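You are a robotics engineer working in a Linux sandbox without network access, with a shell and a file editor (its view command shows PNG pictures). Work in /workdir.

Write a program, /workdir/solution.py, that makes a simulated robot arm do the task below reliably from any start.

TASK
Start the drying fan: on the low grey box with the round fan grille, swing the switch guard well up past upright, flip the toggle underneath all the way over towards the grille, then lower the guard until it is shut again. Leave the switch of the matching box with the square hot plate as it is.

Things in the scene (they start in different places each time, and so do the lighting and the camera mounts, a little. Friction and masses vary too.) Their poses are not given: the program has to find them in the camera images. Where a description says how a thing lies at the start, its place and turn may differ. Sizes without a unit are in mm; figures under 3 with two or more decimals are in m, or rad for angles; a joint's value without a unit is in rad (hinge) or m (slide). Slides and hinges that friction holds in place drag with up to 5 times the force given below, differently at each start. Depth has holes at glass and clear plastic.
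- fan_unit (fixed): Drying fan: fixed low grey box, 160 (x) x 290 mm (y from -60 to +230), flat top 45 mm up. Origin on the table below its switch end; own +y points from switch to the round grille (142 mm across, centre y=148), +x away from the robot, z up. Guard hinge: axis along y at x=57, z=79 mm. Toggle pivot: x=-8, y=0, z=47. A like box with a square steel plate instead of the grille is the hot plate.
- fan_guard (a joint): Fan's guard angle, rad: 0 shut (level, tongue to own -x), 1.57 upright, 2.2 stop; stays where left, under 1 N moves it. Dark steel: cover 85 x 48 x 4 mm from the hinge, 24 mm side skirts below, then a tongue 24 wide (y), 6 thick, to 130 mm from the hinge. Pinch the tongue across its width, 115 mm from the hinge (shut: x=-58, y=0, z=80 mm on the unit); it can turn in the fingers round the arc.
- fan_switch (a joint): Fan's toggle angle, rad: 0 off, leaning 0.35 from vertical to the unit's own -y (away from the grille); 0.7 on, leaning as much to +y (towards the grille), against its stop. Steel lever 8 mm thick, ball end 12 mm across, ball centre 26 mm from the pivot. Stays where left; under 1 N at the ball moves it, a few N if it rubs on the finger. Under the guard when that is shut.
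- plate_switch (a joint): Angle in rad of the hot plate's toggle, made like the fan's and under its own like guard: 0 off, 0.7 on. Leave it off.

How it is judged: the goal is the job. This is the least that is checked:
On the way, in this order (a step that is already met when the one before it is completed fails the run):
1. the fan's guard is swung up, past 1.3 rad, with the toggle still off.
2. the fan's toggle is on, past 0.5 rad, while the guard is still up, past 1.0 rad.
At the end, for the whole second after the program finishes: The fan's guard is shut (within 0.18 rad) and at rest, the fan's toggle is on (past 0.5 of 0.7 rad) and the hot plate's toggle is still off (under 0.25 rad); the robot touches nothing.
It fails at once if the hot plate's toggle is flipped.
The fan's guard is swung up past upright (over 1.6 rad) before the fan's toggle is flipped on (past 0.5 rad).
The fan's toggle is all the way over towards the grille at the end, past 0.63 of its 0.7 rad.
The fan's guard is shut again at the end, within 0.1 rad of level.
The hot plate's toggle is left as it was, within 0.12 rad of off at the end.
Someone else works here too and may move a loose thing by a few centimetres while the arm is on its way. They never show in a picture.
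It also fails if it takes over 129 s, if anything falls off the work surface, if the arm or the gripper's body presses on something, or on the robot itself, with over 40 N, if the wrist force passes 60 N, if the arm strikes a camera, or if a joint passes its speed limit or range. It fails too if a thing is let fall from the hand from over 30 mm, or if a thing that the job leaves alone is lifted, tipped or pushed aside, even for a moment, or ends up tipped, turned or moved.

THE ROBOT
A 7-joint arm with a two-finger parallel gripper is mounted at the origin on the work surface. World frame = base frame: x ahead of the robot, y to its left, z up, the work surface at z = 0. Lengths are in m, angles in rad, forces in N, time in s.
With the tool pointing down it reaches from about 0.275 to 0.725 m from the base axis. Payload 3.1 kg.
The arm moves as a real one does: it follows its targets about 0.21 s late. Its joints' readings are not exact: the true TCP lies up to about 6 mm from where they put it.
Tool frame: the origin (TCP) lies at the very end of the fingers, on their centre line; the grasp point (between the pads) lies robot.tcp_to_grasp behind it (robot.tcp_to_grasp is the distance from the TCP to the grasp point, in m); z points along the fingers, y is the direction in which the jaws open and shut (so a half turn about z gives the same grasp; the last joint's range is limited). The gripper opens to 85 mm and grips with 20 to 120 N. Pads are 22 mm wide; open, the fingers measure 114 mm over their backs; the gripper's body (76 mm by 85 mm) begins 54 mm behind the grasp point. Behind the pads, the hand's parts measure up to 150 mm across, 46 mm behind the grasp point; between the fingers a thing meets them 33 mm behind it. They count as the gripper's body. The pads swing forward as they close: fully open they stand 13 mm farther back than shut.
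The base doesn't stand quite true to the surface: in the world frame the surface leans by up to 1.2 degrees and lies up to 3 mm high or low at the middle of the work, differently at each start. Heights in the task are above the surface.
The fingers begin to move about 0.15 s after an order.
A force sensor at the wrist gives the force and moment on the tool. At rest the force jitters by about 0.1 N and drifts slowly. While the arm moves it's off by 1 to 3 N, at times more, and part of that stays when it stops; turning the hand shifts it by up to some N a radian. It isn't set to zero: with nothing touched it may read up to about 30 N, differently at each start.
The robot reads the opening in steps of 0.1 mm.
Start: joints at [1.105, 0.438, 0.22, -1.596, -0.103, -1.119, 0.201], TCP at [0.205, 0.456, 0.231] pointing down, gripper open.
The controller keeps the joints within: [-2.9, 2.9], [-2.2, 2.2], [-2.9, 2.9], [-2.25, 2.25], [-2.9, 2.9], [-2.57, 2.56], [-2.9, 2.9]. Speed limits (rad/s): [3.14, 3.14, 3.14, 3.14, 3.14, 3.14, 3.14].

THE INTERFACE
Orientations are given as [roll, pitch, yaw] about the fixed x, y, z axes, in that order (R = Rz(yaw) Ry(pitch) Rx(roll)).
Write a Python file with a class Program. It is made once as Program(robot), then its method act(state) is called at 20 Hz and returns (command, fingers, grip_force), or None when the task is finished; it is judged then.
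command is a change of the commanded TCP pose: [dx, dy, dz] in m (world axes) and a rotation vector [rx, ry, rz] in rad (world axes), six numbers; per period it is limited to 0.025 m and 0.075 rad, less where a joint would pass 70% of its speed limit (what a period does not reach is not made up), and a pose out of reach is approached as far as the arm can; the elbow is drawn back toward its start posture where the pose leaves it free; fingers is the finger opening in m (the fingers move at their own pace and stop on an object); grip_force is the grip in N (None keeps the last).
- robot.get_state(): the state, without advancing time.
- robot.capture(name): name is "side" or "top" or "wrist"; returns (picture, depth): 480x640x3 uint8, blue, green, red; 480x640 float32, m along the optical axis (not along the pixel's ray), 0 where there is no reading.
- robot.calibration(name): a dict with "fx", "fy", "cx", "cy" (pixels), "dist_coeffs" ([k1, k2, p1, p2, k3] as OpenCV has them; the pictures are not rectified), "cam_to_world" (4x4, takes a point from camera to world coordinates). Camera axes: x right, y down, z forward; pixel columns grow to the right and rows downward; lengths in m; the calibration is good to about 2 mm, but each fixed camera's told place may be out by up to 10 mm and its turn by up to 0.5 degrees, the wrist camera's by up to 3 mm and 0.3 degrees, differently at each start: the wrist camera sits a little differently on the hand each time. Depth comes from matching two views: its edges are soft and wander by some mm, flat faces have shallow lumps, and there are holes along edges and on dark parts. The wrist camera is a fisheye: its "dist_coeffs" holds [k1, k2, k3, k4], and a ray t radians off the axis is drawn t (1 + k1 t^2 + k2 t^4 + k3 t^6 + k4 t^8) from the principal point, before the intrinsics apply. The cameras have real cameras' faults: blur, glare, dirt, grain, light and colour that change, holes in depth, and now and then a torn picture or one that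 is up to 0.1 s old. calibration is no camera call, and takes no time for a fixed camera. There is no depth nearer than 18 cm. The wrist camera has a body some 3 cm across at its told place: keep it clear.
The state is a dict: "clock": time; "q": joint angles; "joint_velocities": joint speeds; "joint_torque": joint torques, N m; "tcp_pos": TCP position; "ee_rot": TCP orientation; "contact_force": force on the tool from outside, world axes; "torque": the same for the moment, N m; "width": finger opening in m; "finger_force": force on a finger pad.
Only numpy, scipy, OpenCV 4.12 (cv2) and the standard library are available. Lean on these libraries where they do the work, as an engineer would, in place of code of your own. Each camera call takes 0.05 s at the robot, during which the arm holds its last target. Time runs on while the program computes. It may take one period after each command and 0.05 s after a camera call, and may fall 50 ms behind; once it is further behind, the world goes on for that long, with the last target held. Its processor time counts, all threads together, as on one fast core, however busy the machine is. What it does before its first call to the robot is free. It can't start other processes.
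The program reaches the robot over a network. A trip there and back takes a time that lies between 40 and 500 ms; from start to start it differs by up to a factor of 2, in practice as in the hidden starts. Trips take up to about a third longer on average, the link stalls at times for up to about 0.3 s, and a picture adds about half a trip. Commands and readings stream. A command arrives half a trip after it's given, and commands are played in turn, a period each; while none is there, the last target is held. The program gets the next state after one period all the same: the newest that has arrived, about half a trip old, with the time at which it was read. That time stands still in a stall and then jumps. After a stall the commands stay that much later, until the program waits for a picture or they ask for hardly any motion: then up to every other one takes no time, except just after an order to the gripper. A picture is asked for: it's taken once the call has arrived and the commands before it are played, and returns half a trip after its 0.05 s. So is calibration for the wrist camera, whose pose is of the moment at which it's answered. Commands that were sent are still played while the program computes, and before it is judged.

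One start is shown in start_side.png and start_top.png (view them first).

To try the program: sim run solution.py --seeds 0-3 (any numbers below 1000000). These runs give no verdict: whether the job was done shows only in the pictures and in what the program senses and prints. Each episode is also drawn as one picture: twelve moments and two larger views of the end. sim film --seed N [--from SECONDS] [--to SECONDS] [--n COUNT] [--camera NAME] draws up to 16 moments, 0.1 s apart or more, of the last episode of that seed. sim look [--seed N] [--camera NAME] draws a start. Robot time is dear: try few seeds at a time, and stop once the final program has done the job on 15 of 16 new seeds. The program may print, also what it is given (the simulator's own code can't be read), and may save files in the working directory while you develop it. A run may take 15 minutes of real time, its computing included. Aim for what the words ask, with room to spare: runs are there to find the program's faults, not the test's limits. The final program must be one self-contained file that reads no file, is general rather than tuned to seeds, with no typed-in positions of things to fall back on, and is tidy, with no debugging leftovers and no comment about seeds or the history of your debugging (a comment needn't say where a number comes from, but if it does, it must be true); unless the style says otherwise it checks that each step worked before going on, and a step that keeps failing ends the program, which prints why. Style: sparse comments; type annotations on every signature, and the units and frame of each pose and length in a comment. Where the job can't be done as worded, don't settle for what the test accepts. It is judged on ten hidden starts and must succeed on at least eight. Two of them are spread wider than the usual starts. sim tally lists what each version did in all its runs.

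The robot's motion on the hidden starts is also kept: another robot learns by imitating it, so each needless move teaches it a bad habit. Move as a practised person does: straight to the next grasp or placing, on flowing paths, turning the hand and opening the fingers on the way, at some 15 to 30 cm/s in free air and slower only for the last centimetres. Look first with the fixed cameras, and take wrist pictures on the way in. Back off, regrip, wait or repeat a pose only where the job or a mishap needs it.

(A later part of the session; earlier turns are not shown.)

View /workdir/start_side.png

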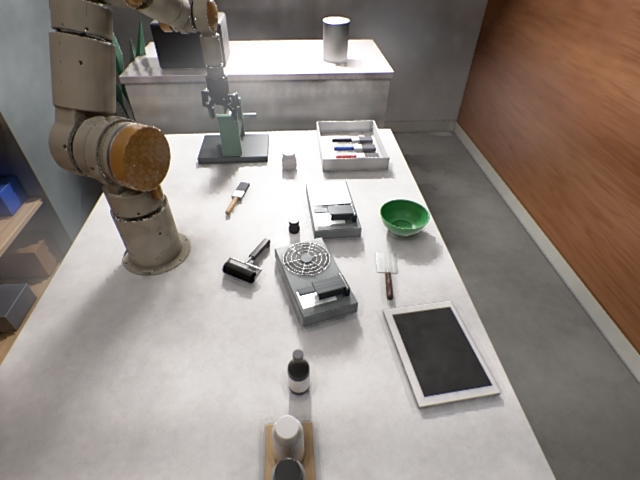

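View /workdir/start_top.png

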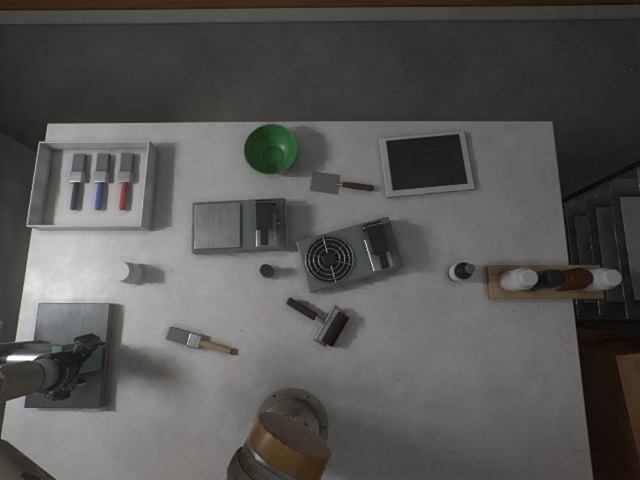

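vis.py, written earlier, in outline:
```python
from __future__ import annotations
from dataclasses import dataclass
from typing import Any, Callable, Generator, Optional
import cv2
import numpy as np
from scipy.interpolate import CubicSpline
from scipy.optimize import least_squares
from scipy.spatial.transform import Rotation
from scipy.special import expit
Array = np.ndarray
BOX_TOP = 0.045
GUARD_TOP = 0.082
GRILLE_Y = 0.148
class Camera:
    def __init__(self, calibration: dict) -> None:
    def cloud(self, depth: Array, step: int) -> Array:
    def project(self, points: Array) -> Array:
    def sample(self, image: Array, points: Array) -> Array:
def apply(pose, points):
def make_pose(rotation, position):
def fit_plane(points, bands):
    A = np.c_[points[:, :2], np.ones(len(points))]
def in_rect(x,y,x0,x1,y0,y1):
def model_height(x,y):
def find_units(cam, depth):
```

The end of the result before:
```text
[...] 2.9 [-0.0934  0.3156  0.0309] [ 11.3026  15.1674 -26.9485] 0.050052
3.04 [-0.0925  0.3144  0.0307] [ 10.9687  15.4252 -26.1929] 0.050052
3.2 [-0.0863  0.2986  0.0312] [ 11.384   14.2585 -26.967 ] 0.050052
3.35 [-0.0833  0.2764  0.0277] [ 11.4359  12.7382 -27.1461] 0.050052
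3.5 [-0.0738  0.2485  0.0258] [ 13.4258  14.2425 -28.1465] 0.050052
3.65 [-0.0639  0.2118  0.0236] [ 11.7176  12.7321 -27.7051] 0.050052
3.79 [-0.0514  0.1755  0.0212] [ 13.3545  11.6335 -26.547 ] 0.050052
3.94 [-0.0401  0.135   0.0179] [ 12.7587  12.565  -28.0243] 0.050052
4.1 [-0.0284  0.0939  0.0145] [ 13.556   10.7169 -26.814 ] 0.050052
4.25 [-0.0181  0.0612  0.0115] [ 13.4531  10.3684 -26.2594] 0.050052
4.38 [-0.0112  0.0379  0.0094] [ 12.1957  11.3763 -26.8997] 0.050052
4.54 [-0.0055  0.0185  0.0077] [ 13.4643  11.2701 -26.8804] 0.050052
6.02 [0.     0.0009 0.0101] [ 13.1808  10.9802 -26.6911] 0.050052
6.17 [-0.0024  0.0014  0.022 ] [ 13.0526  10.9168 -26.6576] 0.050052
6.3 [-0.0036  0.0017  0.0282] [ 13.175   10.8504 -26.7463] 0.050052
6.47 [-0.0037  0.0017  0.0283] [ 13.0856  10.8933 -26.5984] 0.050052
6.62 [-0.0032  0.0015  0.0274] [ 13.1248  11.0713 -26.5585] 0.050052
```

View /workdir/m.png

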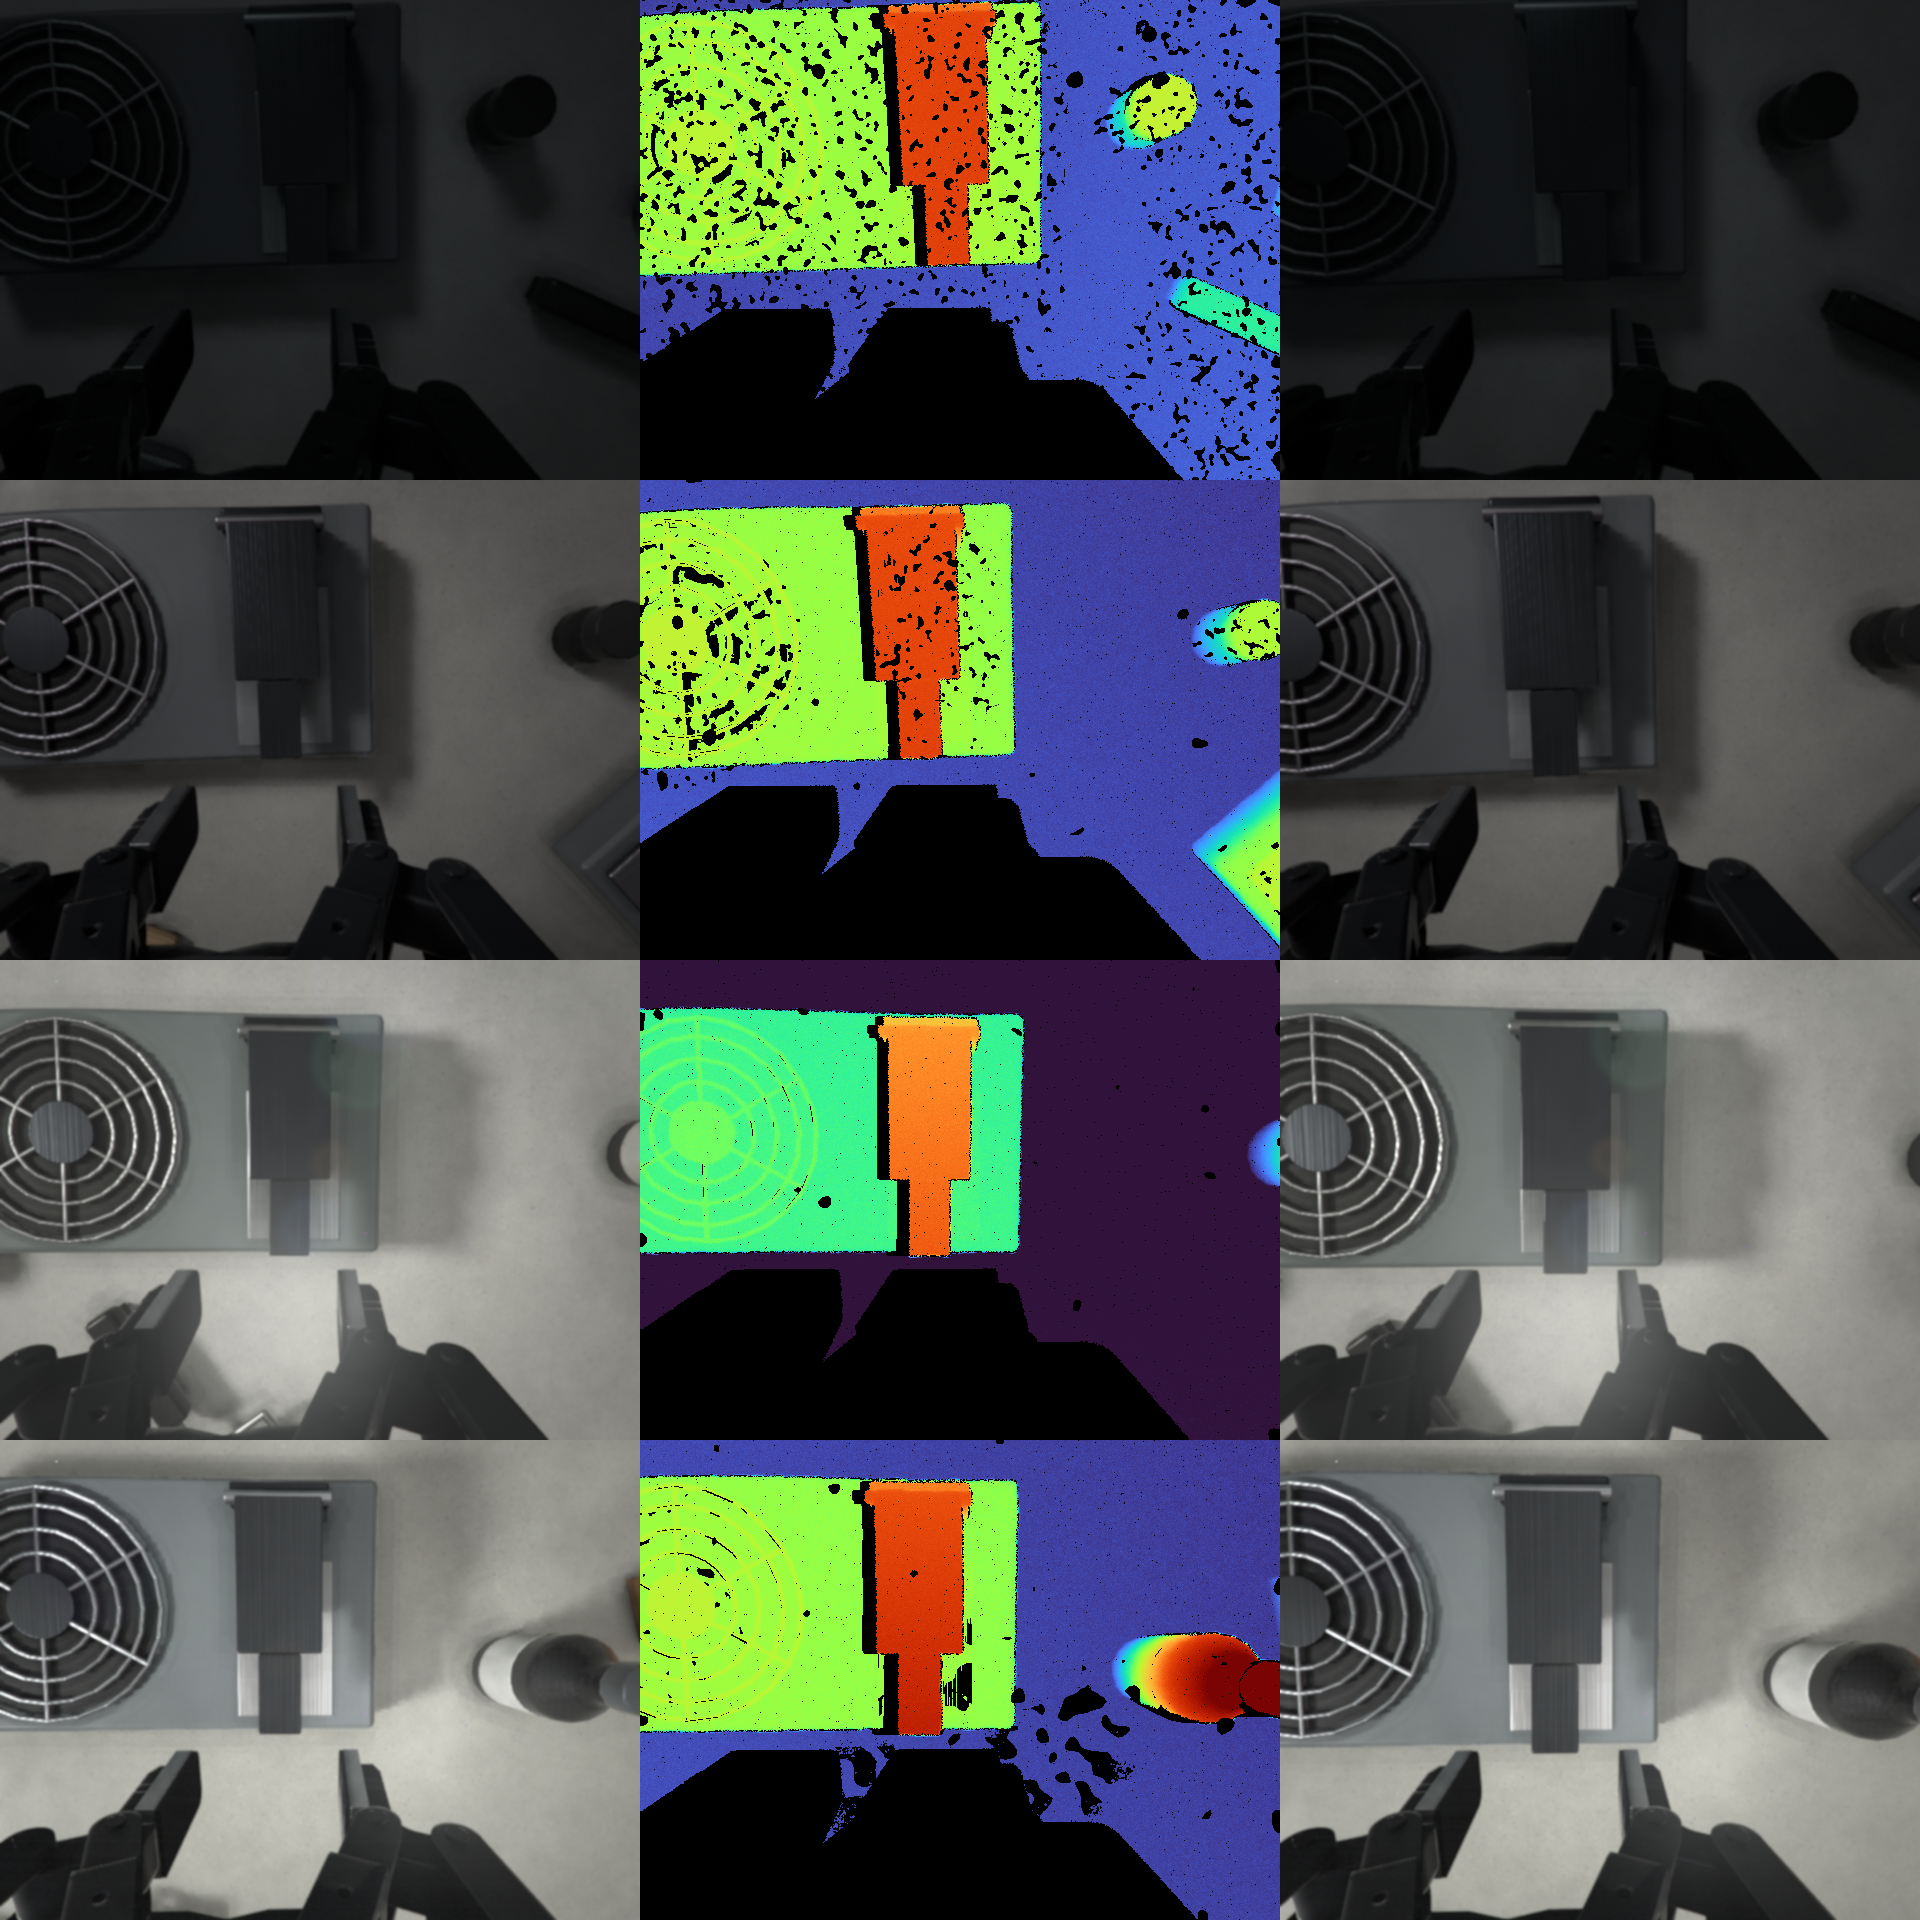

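```bash
cd /workdir; cat > t3.py <<'E'
from vis import *
import pickle,glob
np.set_printoptions(precision=4,suppress=True,linewidth=200)
S=[]
for f in sorted(glob.glob('data/w_*')):
    d=pickle.load(open(f,'rb')); S+=[l[0] for l in d['log'][::4]]
    for k,i in ((0,75),(1,-1)):
        for s in d['w'][k][3:]: print(round(s['clock'],2),(s['tcp_pos']-d['log'][i][1])*1000,(Rotation.from_euler('xyz',s['ee_rot'])*Rotation.from_rotvec(d['log'][i][2]).inv()).as_rotvec(),np.abs(s['joint_velocities']).max())
    print()
import itertools
Q=np.array([s['q'] for s in S]);P=np.array([s['tcp_pos'] for s in S])
for s4,s6 in itertools.product((1,-1),repeat=2):
    R=Rotation.identity(len(Q));Z=[]
    for i,(ax,sg) in enumerate(zip('zyzyzyz',(1,1,1,s4,1,s6,1))):
        if i%2==0: Z.append(R.apply([0,0,1]))
        R=R*Rotation.from_euler(ax,sg*Q[:,i])
    A=np.stack(Z,-1).reshape(-1,4); x=np.linalg.lstsq(A,P.ravel(),rcond=None)[0]; print(s4,s6,x,np.abs(A@x-P.ravel()).max())
E
python3 t3.py
```

View /workdir/pics/film_10_0.png

```text
5.07 [ 1.0042 -0.3873 -0.3171] [-0.0024  0.0009 -0.001 ] 0.02257001955902597
5.42 [ 0.9711 -0.2854  0.3034] [-0.0015 -0.     -0.0009] 0.002662302844293918
6.81 [ 0.8579 -0.3527  0.0544] [-0.0017  0.0003 -0.0008] 0.009724105214950193
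7.16 [ 0.8441 -0.4079 -0.0931] [-0.0019  0.0005 -0.0009] 0.0015511217102996816

5.17 [1.0948 0.8185 4.0364] [ 0.0025 -0.0076 -0.0001] 0.0007663696988544934
5.55 [1.1216 0.7262 4.0247] [ 0.0025 -0.0075 -0.0004] 0.0006789419764222408
7.0 [1.2514 0.8012 4.1398] [ 0.0028 -0.008  -0.0004] 0.003464330607125787
7.41 [1.1572 0.7452 3.8873] [ 0.0025 -0.0076 -0.0004] 0.0030789733269425564

5.49 [1.7667 3.5976 5.0283] [ 0.0006 -0.0109 -0.0011] 0.01762100845811164
5.99 [2.1525 3.3739 5.6886] [-0.0006 -0.0132 -0.0013] 0.0013164144568961565
7.62 [1.7723 3.415  4.4763] [ 0.0002 -0.0114 -0.0015] 0.006089162505439647
8.16 [2.0466 3.4162 5.1329] [-0.0003 -0.0126 -0.0014] 0.007058155559327176

5.34 [0.8584 1.0134 3.3151] [-0.0018 -0.0048 -0.0007] 0.021414966661063906
5.86 [1.2699 0.701  3.9849] [-0.0034 -0.0069 -0.0009] 0.0022235339825073283
7.47 [0.6835 0.9315 2.1754] [-0.0019 -0.0045 -0.0011] 0.009848911848386223
7.97 [1.2676 0.6969 3.6543] [-0.0034 -0.0067 -0.0009] 0.002222800726331803

1 1 [-0.4893  0.6679 -0.0757 -0.1451] 0.16552944741224826
1 -1 [-0.5228  0.7635 -0.1859  0.0695] 0.1587478411504786
-1 1 [-0.0255  0.4827  0.3623 -0.0256] 0.09177242727106094
-1 -1 [0.2281 0.451  0.3227 0.2553] 0.07215898950452512
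```

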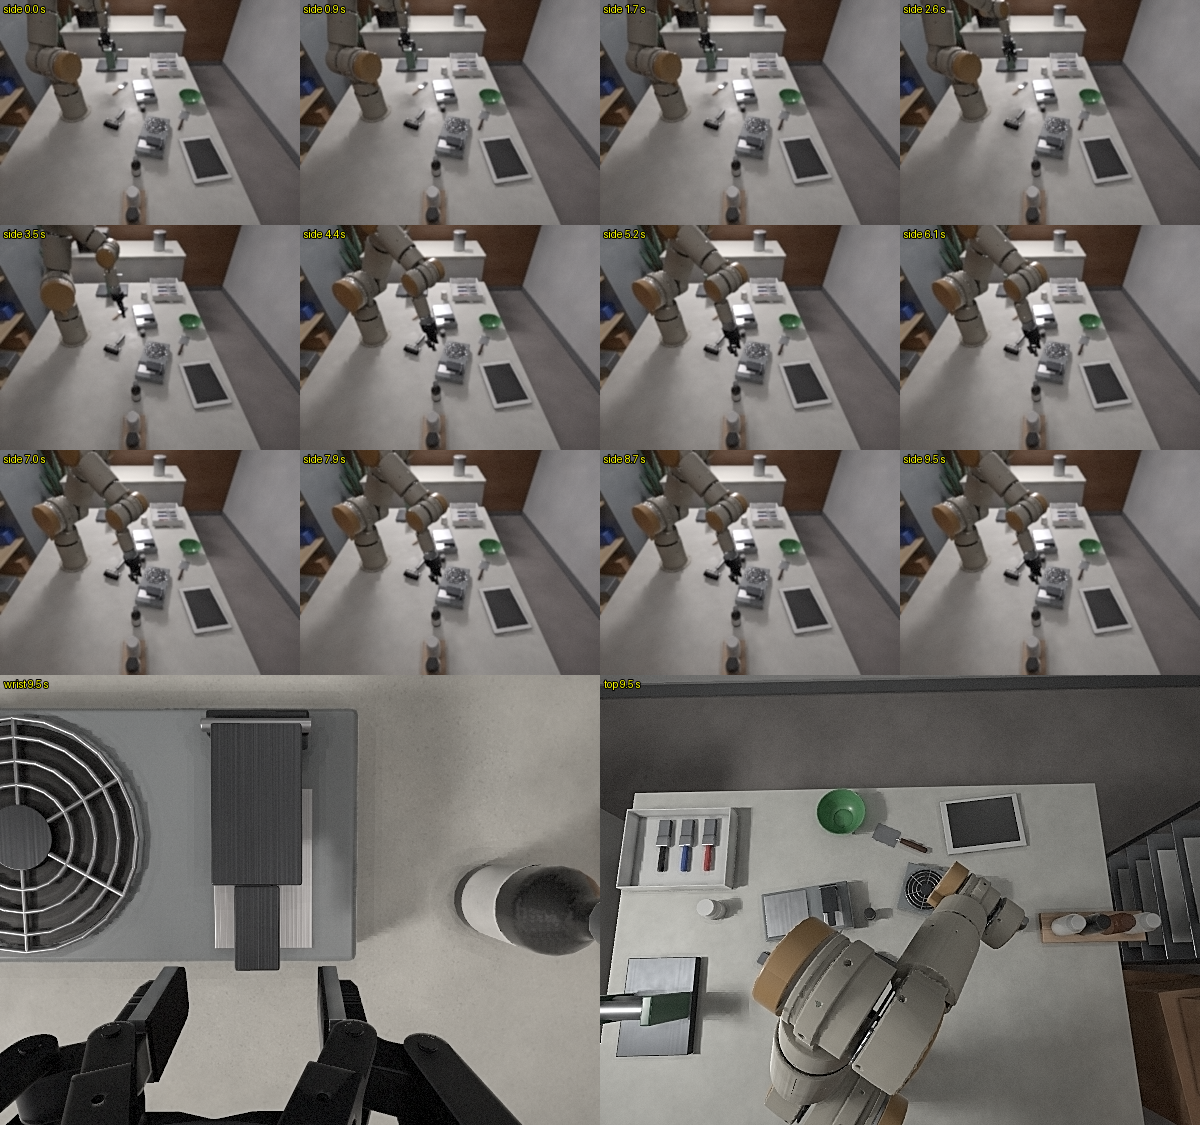

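```bash
cd /workdir; cat >> t3.py <<'E'
E_=Rotation.from_euler('xyz',[s['ee_rot'] for s in S])
for sg in itertools.product((1,-1),repeat=7):
    R=Rotation.identity(len(Q));Z=[R.as_matrix()]
    for i,(ax,g) in enumerate(zip('zyzyzyz',sg)):
        R=R*Rotation.from_euler(ax,g*Q[:,i]); Z.append(R.as_matrix())
    D=R.inv()*E_; e=(D*D[0].inv()).magnitude().max()
    if e<.03:
        A=np.concatenate(Z,-1).reshape(-1,24); x=np.linalg.lstsq(A,P.ravel(),rcond=1e-5)[0]; print(sg,e,D[0].as_rotvec(),x.reshape(-1,3),np.abs(A@x-P.ravel()).max())
E
python3 t3.py | tail -30
cat >> vis.py <<'E'

from scipy.ndimage import map_coordinates
def guard_outline():
    c=np.array([[.040,.024],[-.028,.024],[-.028,.012],[-.073,.012],[-.073,-.012],[-.028,-.012],[-.028,-.024],[.040,-.024]])
    pts=np.vstack([np.linspace(a,b,int(np.linalg.norm(b-a)/.002))[1:-1] for a,b in zip(c,c[1:])])
    return np.c_[pts,np.full(len(pts),.081)]
def refine(cam,depth,unit):
    v,u=np.nonzero(depth>0)
    p=apply(np.linalg.inv(unit),cam.cloud(depth,1))
    top=in_rect(p[:,0],p[:,1],-.06,.06,-.04,.07)&(np.abs(p[:,1])>0)&(np.abs(p[:,2]-BOX_TOP)<.022)
    level=np.median(p[top,2])-BOX_TOP
    p[:,2]-=level
    tb=np.abs(p[:,2])<.01
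    print('table',fit_plane(p[tb][::5],(.01,.003,.002))[2],'box',fit_plane(p[top&(np.abs(p[:,2]-.045)<.005)],(.003,.002))[2])
    g=in_rect(p[:,0],p[:,1],-.11,.10,-.06,.06)&(np.abs(p[:,2]-.081)<.012)
    mask=np.zeros(depth.shape,np.uint8); mask[v[g],u[g]]=1
    mask=cv2.morphologyEx(mask,cv2.MORPH_CLOSE,np.ones((9,9),np.uint8))
    cs=cv2.findContours(mask,cv2.RETR_EXTERNAL,cv2.CHAIN_APPROX_NONE)[0]
    mask=cv2.drawContours(np.zeros_like(mask),[max(cs,key=cv2.contourArea)],0,1,-1)
    sd=cv2.distanceTransform(1-mask,cv2.DIST_L2,5)-cv2.distanceTransform(mask,cv2.DIST_L2,5)
    gp=p[g][mask[v[g],u[g]]>0]
    o=guard_outline()
    def pose(x): return unit@make_pose(Rotation.from_rotvec([0,0,x[2]]),[x[0],x[1],level])
    def res(x): return map_coordinates(sd,cam.project(apply(pose(x),o)).T[::-1],order=1,mode='nearest')
    x=np.array([np.percentile(gp[:,0],1)+.071,np.median(gp[:,1]),0])
    f=least_squares(res,x,loss='soft_l1',x_scale=[.001,.001,.02],max_nfev=30)
    U=pose(f.x); q=apply(np.linalg.inv(U)@unit,gp+[0,0,level])
    print(f.x,level,np.mean(np.abs(f.fun)<2.5),np.median(f.fun),'cover',np.median(q[in_rect(q[:,0],q[:,1],-.02,.04,-.02,.02),2]),'tongue',np.median(q[q[:,0]<-.035,2]),np.percentile(q[:,0],[.2,99.8]))
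    return U
E
cat > t4.py <<'E'
from vis import *
import pickle,glob,time
np.set_printoptions(precision=4,suppress=True,linewidth=200)
rows=[]
for f in sorted(glob.glob('data/w_*')):
    d=pickle.load(open(f,'rb')); r=[]
    for im,dep,c,s0,s1 in d['w']:
        t=time.process_time();cam=Camera(c); U=refine(cam,dep,d['u']);print(time.process_time()-t)
        im=cv2.resize(np.clip(im*(110/im.mean()),0,255).astype(np.uint8),None,fx=2,fy=2)
        for p in cam.project(apply(U,guard_outline())): cv2.circle(im,tuple((p*2+.5).round().astype(int).tolist()),1,(0,0,255),-1)
        r.append(im[:700,380:820])
    rows.append(np.vstack(r));print()
cv2.imwrite('m.png',np.hstack(rows))
E
python3 t4.py
```

View /workdir/m.png

```text
6.81 [ 0.8579 -0.3527  0.0544] [-0.0017  0.0003 -0.0008] 0.009724105214950193
7.16 [ 0.8441 -0.4079 -0.0931] [-0.0019  0.0005 -0.0009] 0.0015511217102996816

5.17 [1.0948 0.8185 4.0364] [ 0.0025 -0.0076 -0.0001] 0.0007663696988544934
5.55 [1.1216 0.7262 4.0247] [ 0.0025 -0.0075 -0.0004] 0.0006789419764222408
7.0 [1.2514 0.8012 4.1398] [ 0.0028 -0.008  -0.0004] 0.003464330607125787
7.41 [1.1572 0.7452 3.8873] [ 0.0025 -0.0076 -0.0004] 0.0030789733269425564

5.49 [1.7667 3.5976 5.0283] [ 0.0006 -0.0109 -0.0011] 0.01762100845811164
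5.99 [2.1525 3.3739 5.6886] [-0.0006 -0.0132 -0.0013] 0.0013164144568961565
7.62 [1.7723 3.415  4.4763] [ 0.0002 -0.0114 -0.0015] 0.006089162505439647
8.16 [2.0466 3.4162 5.1329] [-0.0003 -0.0126 -0.0014] 0.007058155559327176

5.34 [0.8584 1.0134 3.3151] [-0.0018 -0.0048 -0.0007] 0.021414966661063906
5.86 [1.2699 0.701  3.9849] [-0.0034 -0.0069 -0.0009] 0.0022235339825073283
7.47 [0.6835 0.9315 2.1754] [-0.0019 -0.0045 -0.0011] 0.009848911848386223
7.97 [1.2676 0.6969 3.6543] [-0.0034 -0.0067 -0.0009] 0.002222800726331803

1 1 [-0.4893  0.6679 -0.0757 -0.1451] 0.16552944741224826
1 -1 [-0.5228  0.7635 -0.1859  0.0695] 0.1587478411504786
-1 1 [-0.0255  0.4827  0.3623 -0.0256] 0.09177242727106094
-1 -1 [0.2281 0.451  0.3227 0.2553] 0.07215898950452512
(1, 1, 1, -1, 1, -1, 1) 1.2137508896593918e-15 [-0.      0.      3.1412] [[-0.      0.      0.183 ]
 [-0.      0.0597  0.183 ]
 [ 0.      0.0597  0.2083]
 [-0.     -0.0497  0.2083]
 [-0.     -0.0497  0.1634]
 [ 0.     -0.037   0.1634]
 [ 0.     -0.037   0.1801]
 [-0.     -0.      0.1802]] 8.049116928532385e-16
table [-0.0038 -0.0095  0.9999  0.0002] box [-0.0053 -0.0201  0.9998  0.0458]
[ 0.0062 -0.0114  0.0291] -0.0006904048822746756 1.0 -0.26183963 cover 0.08333275543668348 tongue 0.0837310994216834 [-0.0722  0.0665]
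0.3158684300000001
table [-0.0047 -0.0112  0.9999  0.0003] box [-0.0056 -0.0227  0.9997  0.0459]
[ 0.0067 -0.011   0.029 ] -0.0027861062335111653 0.9754098360655737 -0.18475163 cover 0.08342563573723645 tongue 0.0838581926023478 [-0.0722  0.0625]
0.34796571

table [-0.0053  0.0066  1.     -0.0004] box [-0.0094  0.0028  1.      0.0449]
[-0.0014  0.0049  0.0336] -0.0012789794358535195 1.0 -0.014163181 cover 0.08299968751570667 tongue 0.08385826210432823 [-0.0719  0.0661]
0.30336198000000003
table [-0.0047  0.0072  1.     -0.0004] box [-0.0085  0.0037  1.      0.0449]
[-0.001   0.0055  0.0344] -0.001747099928628336 1.0 -0.24128592 cover 0.08299316486711236 tongue 0.0838115472451747 [-0.0721  0.0662]
0.27544411999999996

table [-0.0087  0.0003  1.     -0.0003] box [-0.012  -0.0031  0.9999  0.045 ]
[-0.0132  0.0016 -0.0127] -0.0121486846706063 0.9754098360655737 -0.7363301 cover 0.08533579439506281 tongue 0.08922256153334052 [-0.0704  0.068 ]
0.28832027999999976
table [-0.0105  0.0013  0.9999 -0.0004] box [-0.0137 -0.0018  0.9999  0.0449]
[-0.0117  0.0023 -0.0133] -0.01397028835757205 0.9098360655737705 -1.0070512 cover 0.08520528193693086 tongue 0.08922606776656256 [-0.0709  0.0667]
0.3062982999999999

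table [-0.003   0.0058  1.     -0.0003] box [-0.0053  0.0037  1.      0.0449]
[-0.0117  0.0042 -0.0105] -0.0019918772659100817 0.8360655737704918 -0.81597614 cover 0.08635677748081745 tongue 0.0912086740267801 [-0.07    0.0682]
0.27359398000000024
table [-0.0051  0.0066  1.     -0.0003] box [-0.0074  0.0041  1.      0.0449]
[-0.0098  0.0045 -0.0048] -0.004071596058945373 0.9262295081967213 -1.492677 cover 0.08623755967642718 tongue 0.091153248259998 [-0.0708  0.0667]
0.28702409000000007
```

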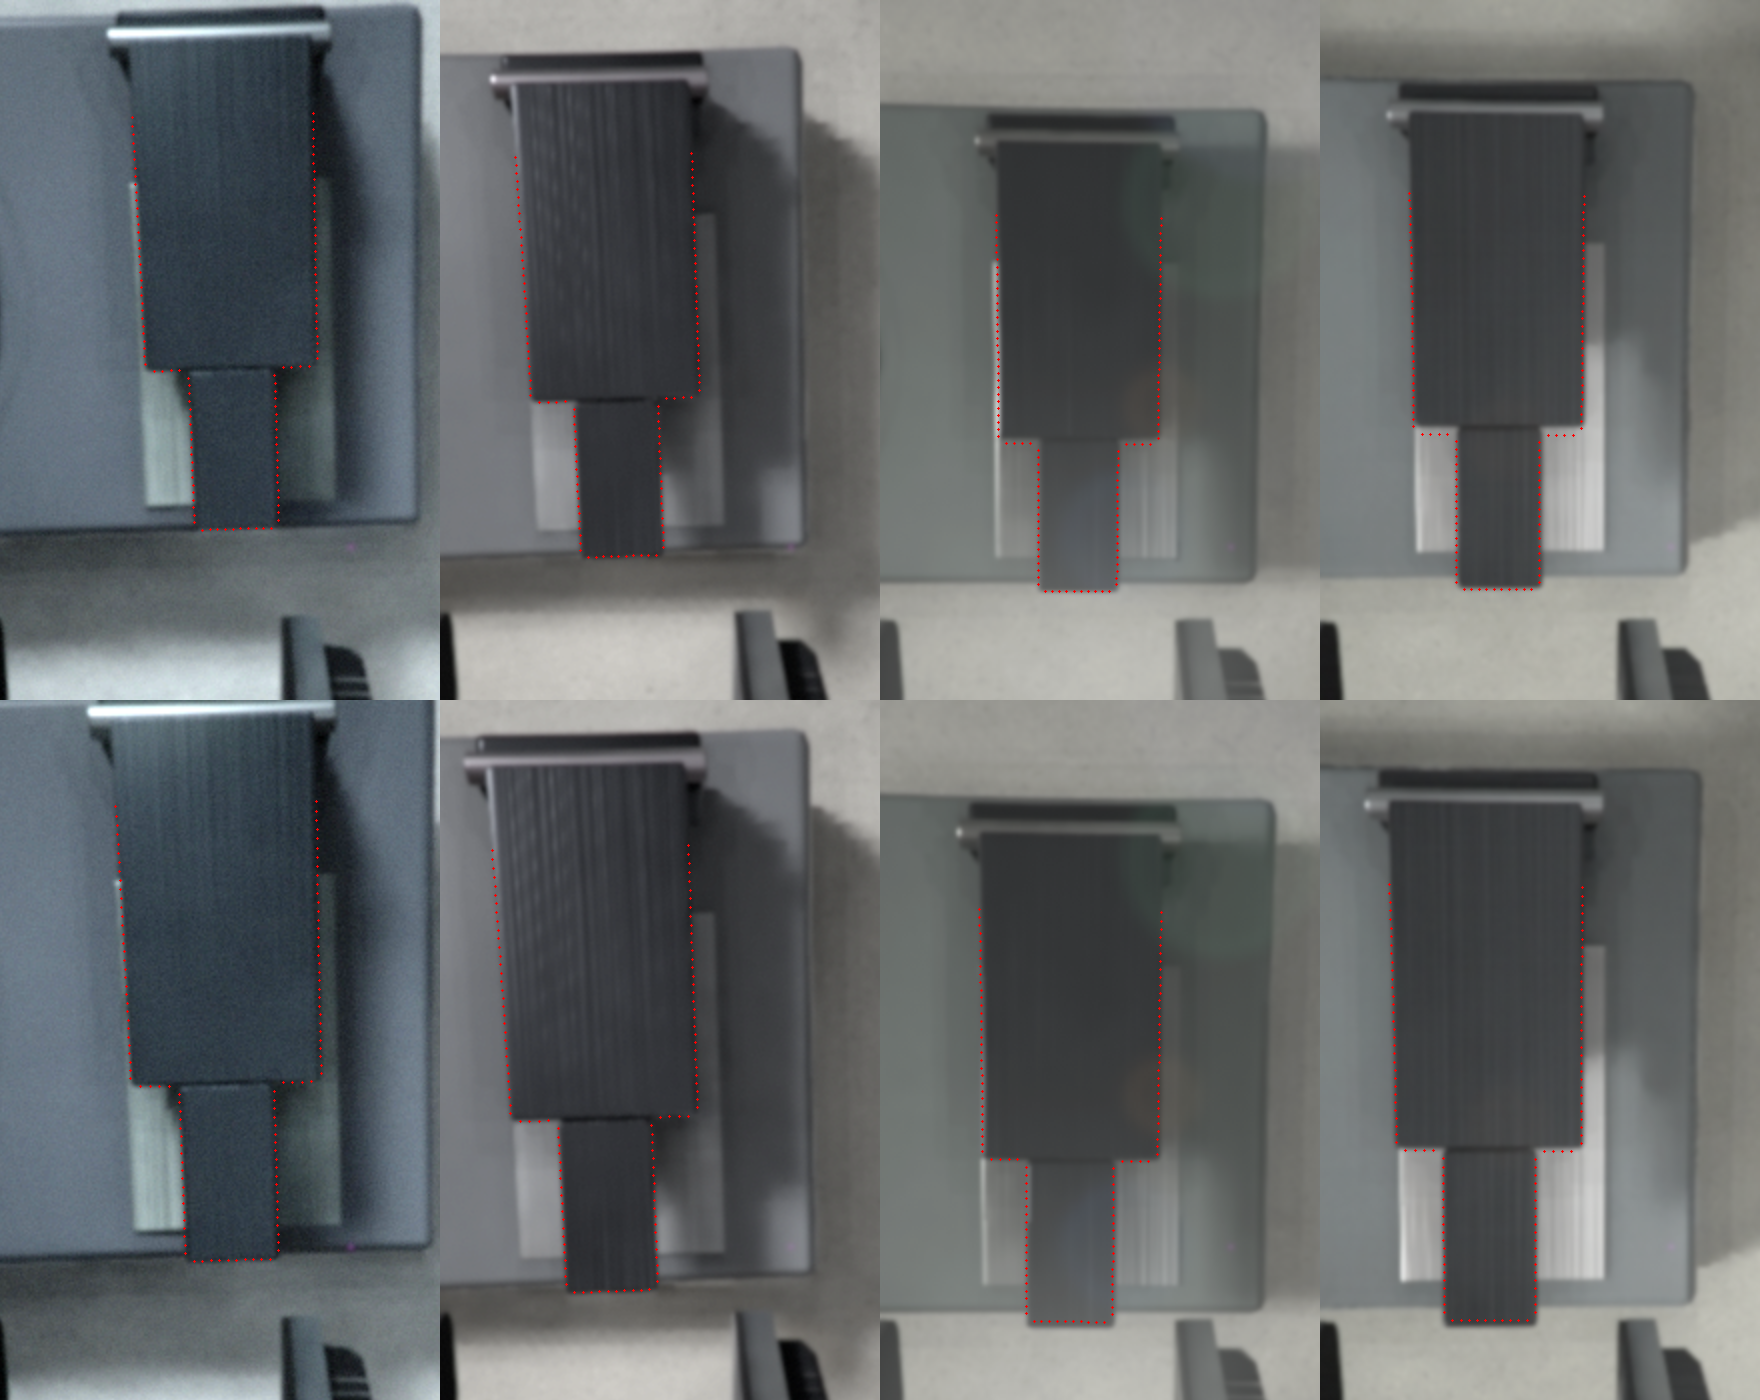

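```bash
cd /workdir; cat > solution.py <<'E'
"""Start the drying fan: raise the switch guard, flip the toggle, shut the guard.

Lengths are in m, angles in rad, forces in N and times in s. Poses are 4x4 matrices.
World frame: the robot's base. Unit frame: origin on the table below a box's switch end,
+y towards the grille, +x from the guard's tongue to its hinge, z up.
"""
from __future__ import annotations

from typing import Any, Callable, Generator, Optional

import cv2
import numpy as np
from scipy.interpolate import make_interp_spline
from scipy.ndimage import map_coordinates
from scipy.optimize import least_squares
from scipy.spatial.transform import Rotation, Slerp

Array = np.ndarray
Command = tuple[Array, float, float]
Steps = Generator[Command, None, Any]

# The boxes (m, unit frame; rectangles are x0, x1, y0, y1).
BOX = (-0.080, 0.080, -0.060, 0.230)
COVER = (-0.028, 0.057, -0.024, 0.024)
TONGUE = (-0.073, -0.028, -0.012, 0.012)
BOX_TOP = 0.045
GUARD_TOP = 0.083
BOX_CENTRE = np.array([0.0, 0.085, 0.0])
GRILLE_CENTRE = np.array([0.0, 0.148, 0.050])
HINGE = np.array([0.057, 0.0, 0.079])
PINCH = np.array([-0.058, 0.0, 0.080])  # with the guard shut
TONGUE_WIDTH = 0.024
TOGGLE_TIP = np.array([-0.008, 0.0, 0.065])  # where the fingertips straddle the toggle
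TOGGLE_ON_Y = 0.0025  # the near side of the toggle when it is against its stop
GUARD_OPEN = 2.0  # rad; leaves room for the wrist camera over the toggle

# The robot.
PERIOD = 0.05  # s
HAND_LENGTH = 0.36  # m, from the TCP back to the wrist joint
WRIST_REACH = (0.37, 0.66)  # m, comfortable distances of the wrist from the base axis
OPENING = 0.046  # m between the pads when nothing is held
GRIP = 20.0  # N
HOVER = 0.075  # m from the tongue to the TCP for the wrist picture
TRIES = 3


class Failure(Exception):
    """A step did not work and the program has to end."""


def make_pose(rotation: Rotation, position: Array) -> Array:
    """Pose from a rotation and a position (m), both in the parent frame."""
    pose = np.eye(4)
    pose[:3, :3], pose[:3, 3] = rotation.as_matrix(), position
    return pose


def apply(pose: Array, points: Array) -> Array:
    """Points (m) from the pose's own frame into its parent frame."""
    return points @ pose[:3, :3].T + pose[:3, 3]


def inside(points: Array, rect: tuple[float, ...], margin: float = 0.0) -> Array:
    """Which points lie over the rectangle grown by the margin (m, one common frame)."""
    x, y = points[..., 0], points[..., 1]
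    return ((x > rect[0] - margin) & (x < rect[1] + margin)
            & (y > rect[2] - margin) & (y < rect[3] + margin))


def swung(points: Array, angle: float) -> Array:
    """Where points of the shut guard lie at a guard angle (m, unit frame; rad)."""
    return HINGE + Rotation.from_euler("y", angle).apply(points - HINGE)


class Camera:
    def __init__(self, calibration: dict[str, Any]) -> None:
        c = calibration
        self.matrix = np.array([[c["fx"], 0.0, c["cx"]], [0.0, c["fy"], c["cy"]], [0.0, 0.0, 1.0]])
        self.distortion = np.array(c["dist_coeffs"], float)
        self.pose = np.array(c["cam_to_world"], float)  # camera in the world frame, m
        self.lens = cv2.fisheye if len(self.distortion) == 4 else cv2

    def cloud(self, depth: Array, pixels: Array) -> Array:
        """Points (m, world frame) seen at (column, row) pixels."""
        rays = self.lens.undistortPoints(pixels[:, None].astype(float), self.matrix, self.distortion)
        local = np.c_[rays[:, 0], np.ones(len(rays))] * depth[pixels[:, 1], pixels[:, 0], None]
        return apply(self.pose, local)

    def project(self, points: Array) -> Array:
        """(column, row) pixels of points (m, world frame)."""
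        local = apply(np.linalg.inv(self.pose), points.reshape(-1, 1, 3))
        pixels = self.lens.projectPoints(local, np.zeros(3), np.zeros(3), self.matrix, self.distortion)[0]
        return pixels.reshape(*points.shape[:-1], 2)


def depth_pixels(depth: Array) -> Array:
    """(column, row) of every pixel that has a depth."""
    pixels = np.argwhere(depth > 0)[:, ::-1]
    if len(pixels) < 10000:
        raise Failure("the picture has hardly any depth")
    return pixels


def fit_table(points: Array, bands: tuple[float, ...]) -> Array:
    """Pose of the table plane in the points' frame (m), fitted in ever narrower bands (m)."""
    design = np.c_[points[:, :2], np.ones(len(points))]
    plane = np.array([0.0, 0.0, np.median(points[:, 2])])
    for band in bands:
        near = np.abs(points[:, 2] - design @ plane) < band
        plane = np.linalg.lstsq(design[near], points[near, 2], rcond=None)[0]
    return make_pose(Rotation.from_rotvec([plane[1], -plane[0], 0.0]), np.array([0.0, 0.0, plane[2]]))


def find_boxes(camera: Camera, depth: Array) -> list[Array]:
    """Rough poses (m, world frame) of the two boxes, by matching their shape to a height map."""
    area, cell = (0.1, 0.9, -0.7, 0.7), 0.007  # m, world frame
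    points = camera.cloud(depth, depth_pixels(depth))
    points = points[inside(points, area) & (points[:, 2] > -0.05)]
    table = fit_table(points[::7], (0.03, 0.015, 0.008, 0.005))
    points = apply(np.linalg.inv(table), points)
    edges = [np.arange(area[0], area[1], cell), np.arange(area[2], area[3], cell)]
    total = np.histogram2d(points[:, 0], points[:, 1], edges, weights=points[:, 2])[0]
    height = total / np.maximum(np.histogram2d(points[:, 0], points[:, 1], edges)[0], 1)
    layers = [(np.abs(height - z) < 0.014).astype(np.float32) for z in (BOX_TOP, GUARD_TOP)]

    grid = np.dstack([*np.mgrid[-27:28, -27:28], np.zeros((55, 55))]) * cell
    turns = Rotation.from_euler("z", np.arange(-180, 180, 5)[:, None], degrees=True)
    scores = np.zeros((len(turns), *height.shape), np.float32)
    for score, turn in zip(scores, turns.as_matrix()):
        local = grid @ turn + BOX_CENTRE
        guard = inside(local, COVER) | inside(local, TONGUE)
        top = inside(local, BOX) & ~guard
        rim = inside(local, BOX, 0.015) & ~inside(local, BOX)
        for layer, yes, no in zip(layers, (top, guard), (rim, top)):
            kernel = (yes / yes.sum() - no / no.sum()).astype(np.float32)
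            score += cv2.filter2D(layer, -1, kernel, borderType=cv2.BORDER_CONSTANT) / 2

    boxes = []
    for _ in range(2):
        k, i, j = np.unravel_index(scores.argmax(), scores.shape)
        if scores[k, i, j] > 0.55:
            centre = np.array([edges[0][i] + cell / 2, edges[1][j] + cell / 2, 0.0])
            boxes.append(table @ make_pose(turns[k], centre - turns[k].apply(BOX_CENTRE)))
        scores[:, max(i - 18, 0):i + 19, max(j - 18, 0):j + 19] = 0.0
    return boxes


def grille_contrast(camera: Camera, picture: Array, unit: Array) -> float:
    """Fine contrast where a box (pose: m, world frame) would have its grille."""
    grid = np.dstack([*np.mgrid[-35:36, -35:36], np.zeros((71, 71))]) * 0.002  # m, unit frame
    pixels = camera.project(apply(unit, grid + GRILLE_CENTRE)).astype(np.float32)
    grey = cv2.cvtColor(picture, cv2.COLOR_BGR2GRAY).astype(np.float32)
    patch = np.log(cv2.remap(grey, pixels, None, cv2.INTER_LINEAR) + 10.0)
    detail = np.abs(cv2.GaussianBlur(patch, (0, 0), 1) - cv2.GaussianBlur(patch, (0, 0), 4))
    return float(detail[np.linalg.norm(grid, axis=-1) < 0.05].mean())


def guard_outline() -> Array:
    """Points along the top edges of the shut guard, short of its hinge (m, unit frame)."""
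    side = [(0.040, COVER[3]), (COVER[0], COVER[3]), (TONGUE[1], TONGUE[3]), (TONGUE[0], TONGUE[3])]
    corners = np.array([(x, y, GUARD_TOP) for x, y in side] + [(x, -y, GUARD_TOP) for x, y in side[::-1]])
    return np.vstack([np.linspace(a, b, int(np.linalg.norm(b - a) / 0.002))[1:-1]
                      for a, b in zip(corners, corners[1:])])


def fit_guard(camera: Camera, depth: Array, rough: Array) -> tuple[Array, float]:
    """Exact pose of the box (m, world frame) and its guard's angle (rad), from a close view."""
    pixels = depth_pixels(depth)
    world = camera.cloud(depth, pixels)
    points = apply(np.linalg.inv(rough), world)
    table = inside(points, BOX, 0.15) & ~inside(points, BOX, 0.025) & (np.abs(points[:, 2]) < 0.025)
    if table.sum() < 3000:
        raise Failure("the table is not seen around the box")
    unit = rough @ fit_table(points[table][::5], (0.008, 0.004, 0.002))
    points = apply(np.linalg.inv(unit), world)
    top = inside(points, (-0.06, 0.06, -0.04, 0.07)) & (np.abs(points[:, 2] - BOX_TOP) < 0.008)
    raised = inside(points, COVER, 0.06) & (points[:, 2] > 0.070) & (points[:, 2] < 0.110)
    if min(top.sum(), raised.sum()) < 1500:
        raise Failure("the guard is not seen on the box")
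    level = np.median(points[top, 2]) - BOX_TOP

    mask = np.zeros(depth.shape, np.uint8)
    mask[pixels[raised, 1], pixels[raised, 0]] = 1
    mask = cv2.morphologyEx(mask, cv2.MORPH_CLOSE, np.ones((9, 9), np.uint8))
    contours = cv2.findContours(mask, cv2.RETR_EXTERNAL, cv2.CHAIN_APPROX_NONE)[0]
    centre = camera.project(apply(unit, np.array([0.0, 0.0, GUARD_TOP])))
    contour = max(contours, key=lambda c: cv2.pointPolygonTest(c, centre.tolist(), True)
                  + min(cv2.contourArea(c), 5000.0))
    mask = cv2.drawContours(np.zeros_like(mask), [contour], 0, 1, cv2.FILLED)
    distance = cv2.distanceTransform(1 - mask, cv2.DIST_L2, 5) - cv2.distanceTransform(mask, cv2.DIST_L2, 5)
    guard = points[raised & (mask[pixels[:, 1], pixels[:, 0]] > 0)]
    tip = np.percentile(guard[:, 0], 1)
    tongue = guard[guard[:, 0] < tip + 0.030]
    angle = float((np.median(tongue[:, 2]) - level - GUARD_TOP) / (HINGE[0] - PINCH[0]))
    outline = swung(guard_outline(), angle)

    def pose(shift: Array) -> Array:
        """The box (m, world frame) shifted by x, y (m) and yaw (rad) in the unit frame."""
        return unit @ make_pose(Rotation.from_euler("z", shift[2]), np.r_[shift[:2], level])

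    def misfit(shift: Array) -> Array:
        return map_coordinates(distance, camera.project(apply(pose(shift), outline)).T[::-1],
                               order=1, mode="nearest")

    guess = [tip - TONGUE[0], np.median(guard[:, 1]), 0.0]
    fit = least_squares(misfit, guess, loss="soft_l1", x_scale=[0.001, 0.001, 0.02], max_nfev=40)
    if np.mean(np.abs(fit.fun) < 3.0) < 0.75:
        raise Failure("the guard's outline does not fit the wrist picture")
    return pose(fit.x), angle


def progress(duration: float, ease_in: float, ease_out: float) -> Array:
    """Share of a path done after each period, at a steady speed between smooth ramps (s)."""
    count = max(int(np.ceil((duration + (ease_in + ease_out) / 2) / PERIOD)), 1)
    time = (np.arange(count) + 0.5) * PERIOD
    ramps = np.minimum(time / ease_in, 1.0), np.minimum(time[::-1] / ease_out, 1.0)
    speed = np.prod(np.sin(np.array(ramps) * np.pi / 2) ** 2, axis=0)
    return np.cumsum(speed) / speed.sum()


class Program:
    def __init__(self, robot: Any) -> None:
        cv2.setNumThreads(1)
        self.robot = robot
        self.state: dict[str, Any] = {}
        self.target = np.eye(4)  # commanded TCP pose, m, world frame
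        self.unit = np.eye(4)  # pose of the fan's box, m, world frame
        self.opening = OPENING  # m
        self.steps = self.run()

    def act(self, state: dict[str, Any]) -> Optional[Command]:
        self.state = state
        try:
            return next(self.steps, None)
        except Failure as failure:
            print(f"Stopped: {failure}")
            return None

    # Readings and poses.

    def tcp(self) -> Array:
        """Measured TCP pose (m, world frame)."""
        return make_pose(Rotation.from_euler("xyz", self.state["ee_rot"]), self.state["tcp_pos"])

    def force(self) -> Array:
        """Force on the tool (N, unit frame), including the sensor's offset."""
        return self.state["contact_force"] @ self.unit[:3, :3]

    def hand(self, point: Array, lean: float, beyond: float = 0.0) -> Array:
        """TCP pose (m, world frame) with the jaws along the hinge, leaning back by `lean` (rad)
        and reaching `beyond` (m) past a point (m, unit frame)."""
        rotation = Rotation.from_euler("xy", [np.pi, -lean])
        return self.unit @ make_pose(rotation, point + rotation.apply([0.0, 0.0, beyond]))

    def lean_for(self, point: Array) -> float:
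        """Lean (rad) that keeps the wrist within easy reach at a point (m, unit frame)."""
        leans = np.linspace(-0.3, 0.6, 91)
        wrists = apply(self.unit, point + HAND_LENGTH * np.c_[-np.sin(leans), 0 * leans, np.cos(leans)])
        radius = np.hypot(wrists[:, 0], wrists[:, 1])
        excess = np.abs(radius - np.clip(radius, *WRIST_REACH))
        return float(leans[np.argmin(100 * excess + np.abs(leans - 0.17))])

    def on_tongue(self, angle: float, back: float = 0.0) -> Array:
        """TCP pose (m, world frame) that pinches the tongue at a guard angle (rad),
        or stands `back` (m) from that along the fingers."""
        leans = [self.lean_for(swung(PINCH, a)) for a in (0.0, GUARD_OPEN)]
        lean = np.interp(angle, [0.0, GUARD_OPEN], leans)
        return self.hand(swung(PINCH, angle), lean, self.robot.tcp_to_grasp - back)

    # Motion.

    def step(self, pose: Array) -> Command:
        """The command that takes the target to a TCP pose (m, world frame)."""
        turn = Rotation.from_matrix(pose[:3, :3] @ self.target[:3, :3].T).as_rotvec()
        shift = pose[:3, 3] - self.target[:3, 3]
        self.target = pose
        return np.r_[shift, turn], self.opening, GRIP

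    def hold(self, seconds: float) -> Steps:
        for _ in range(round(seconds / PERIOD)):
            yield self.step(self.target)

    def move(self, goal: Array, speed: float, via: tuple[Array, ...] = (), ease_out: float = 0.6) -> Steps:
        """Flow to a TCP pose through via points (m, world frame) at a speed (m/s)."""
        points = np.array([self.target[:3, 3], *via, goal[:3, 3]])
        knots = np.r_[0.0, np.cumsum(np.linalg.norm(np.diff(points, axis=0), axis=1) + 1e-6)]
        curve = make_interp_spline(knots / knots[-1], points, k=min(2, len(points) - 1))
        ends = Rotation.from_matrix([self.target[:3, :3], goal[:3, :3]])
        turn = Slerp([0.0, 1.0], ends)
        duration = max(knots[-1] / speed, (ends[0].inv() * ends[1]).magnitude() / 0.9)
        for share in np.minimum(progress(duration, 0.4, ease_out), 1.0):
            yield self.step(make_pose(turn(share), curve(share)))

    def swing(self, start: float, end: float) -> Steps:
        """Carry the pinched tongue from one guard angle to another (rad)."""
        for share in progress(abs(end - start) / 1.3, 0.5, 0.6):
            yield self.step(self.on_tongue(start + share * (end - start)))

    # The job.

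    def find_fan(self) -> Array:
        camera = Camera(self.robot.calibration("top"))
        picture, depth = self.robot.capture("top")
        boxes = find_boxes(camera, depth)
        return max(boxes, key=lambda b: grille_contrast(camera, picture, b))

    def run(self) -> Steps:
        self.target = self.tcp()
        self.unit = self.find_fan()
        goal = self.on_tongue(0.0, HOVER + self.robot.tcp_to_grasp)
        middle = (self.target[:3, 3] + goal[:3, 3]) / 2
        middle[:2] *= max(1.0, 0.40 / np.hypot(*middle[:2]))
        middle[2] = self.target[2, 3]
        self.phase = 'transit'
        yield from self.move(goal, 0.30, (middle,))
        yield from self.hold(0.25)
        depth = self.robot.capture("wrist")[1]
        camera = Camera(self.robot.calibration("wrist"))
        self.state = self.robot.get_state()
        self.unit, angle = fit_guard(camera, depth, self.unit)
        print(angle, self.unit[:3, 3], self.tcp()[:3, 3] - self.target[:3, 3])
        self.target = self.tcp()
        self.phase = 'down'
        yield from self.move(self.on_tongue(angle), 0.15)
        yield from self.hold(0.8)
        self.phase = 'pinch'
        self.opening = 0.0
        yield from self.hold(1.3)
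        self.phase = 'swing'
        yield from self.swing(angle, GUARD_OPEN)
        yield from self.hold(0.8)
        self.phase = 'release'
        self.opening = OPENING
        yield from self.hold(0.4)
        via = (apply(self.unit, np.array([0.075, 0.0, 0.195])), apply(self.unit, np.array([0.01, 0.0, 0.17])), apply(self.unit, np.array([-0.008, 0.0, 0.11])))
        lean = self.lean_for(TOGGLE_TIP)
        self.phase = 'over'
        yield from self.move(self.hand(TOGGLE_TIP, lean), 0.18, via)
        yield from self.hold(0.8)
        self.phase = 'push'
        zero = self.force()
        for y in np.arange(0, 0.036, 0.0004):
            yield self.step(self.hand(TOGGLE_TIP + [0, y, 0], lean))
            if zero[1] - self.force()[1] > 6:
                break
        yield from self.hold(0.8)
        self.phase = 'back'
        yield from self.move(self.on_tongue(GUARD_OPEN), 0.18, via[::-1])
        yield from self.hold(0.8)
        self.phase = 'pinch2'
        self.opening = 0.0
        yield from self.hold(1.0)
        self.phase = 'shut'
        yield from self.swing(GUARD_OPEN, 0.0)
        yield from self.hold(0.8)
        self.phase = 'leave'
        self.opening = OPENING
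        yield from self.hold(0.4)
        yield from self.move(self.on_tongue(0.0, 0.08), 0.2)
E
cat > wrap.py <<'E'

import pickle as _pk, time as _tm, sys as _sys
_P=Program
class _R:
    def __init__(s,r,d): s._r=r; s.d=d; s.tcp_to_grasp=r.tcp_to_grasp
    def get_state(s): return s._r.get_state()
    def capture(s,n):
        x=s._r.capture(n); s.d['cap'].append((n,x,s._r.get_state())); return x
    def calibration(s,n):
        x=s._r.calibration(n); s.d['cal'].append((n,x)); return x
class Program(_P):
    def __init__(s,r):
        s.d={'cap':[],'cal':[],'log':[]}; s.phase=None; super().__init__(_R(r,s.d))
    def act(s,st):
        c=super().act(st)
        names=[];g=s.steps
        while g is not None and getattr(g,'gi_frame',None): names.append(g.gi_code.co_name); g=g.gi_yieldfrom
        s.d['log'].append((s.phase or '/'.join(names[1:]),st,s.target.copy(),s.unit.copy(),s.opening))
        if c is None:
            n=f'/workdir/data/r_{_tm.time():.3f}.pkl'; _pk.dump(s.d,open(n,'wb')); print(n)
        return c
E
cat > show.py <<'E'
import pickle,sys,numpy as np
np.set_printoptions(precision=1,suppress=True,linewidth=200,floatmode='fixed',sign=' ')
d=pickle.load(open(sys.argv[1],'rb')); n=int(sys.argv[2]); only=sys.argv[3:] 
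U=d['log'][-1][3]; Ui=np.linalg.inv(U); f0=None
for i,(ph,st,T,u,op) in enumerate(d['log']):
    if np.allclose(u,d['log'][1][3]): f0=st['contact_force']; continue
    if i%n or (only and not any(o in ph for o in only)): continue
    print(f"{i:3d} {st['clock']:5.2f} {ph[-24:]:9s} c",(Ui@T)[:3,3]*1e3,'m',(Ui@np.r_[st['tcp_pos'],1])[:3]*1e3,'F',(st['contact_force']-f0)@U[:3,:3],f"w {st['width']*1e3:.1f} ff {st['finger_force']:.0f}")
E
cat solution.py wrap.py > dbg.py; sim run dbg.py --seeds 0-1
```

```text
seed 0: ran (29.82 s, 0.13 s of it while the program computed)
  peaks (forces smoothed over 0.04 s; joint_speed as a share of its limit): {'wrist_N': 30.85, 'joint_speed': 0.24}
  printed:
    0.07139634587393567 [ 0.51194966 -0.34411897 -0.00400686] [0.00128962 0.00072972 0.00366431]
    /workdir/data/r_1799217129.156.pkl
seed 1: ran (27.38 s, 0.18 s of it while the program computed)
  peaks (forces smoothed over 0.04 s; joint_speed as a share of its limit): {'wrist_N': 26.26, 'joint_speed': 0.19}
  printed:
    0.00025124464630818885 [ 0.50334499  0.11643038 -0.00564774] [ 0.00053556 -0.00058904 -0.00082445]
    /workdir/data/r_1799217125.696.pkl
seed 0 drawn, picture: /workdir/pics/film_12_0.png
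seed 1 drawn, picture: /workdir/pics/film_12_1.png
2 run
```

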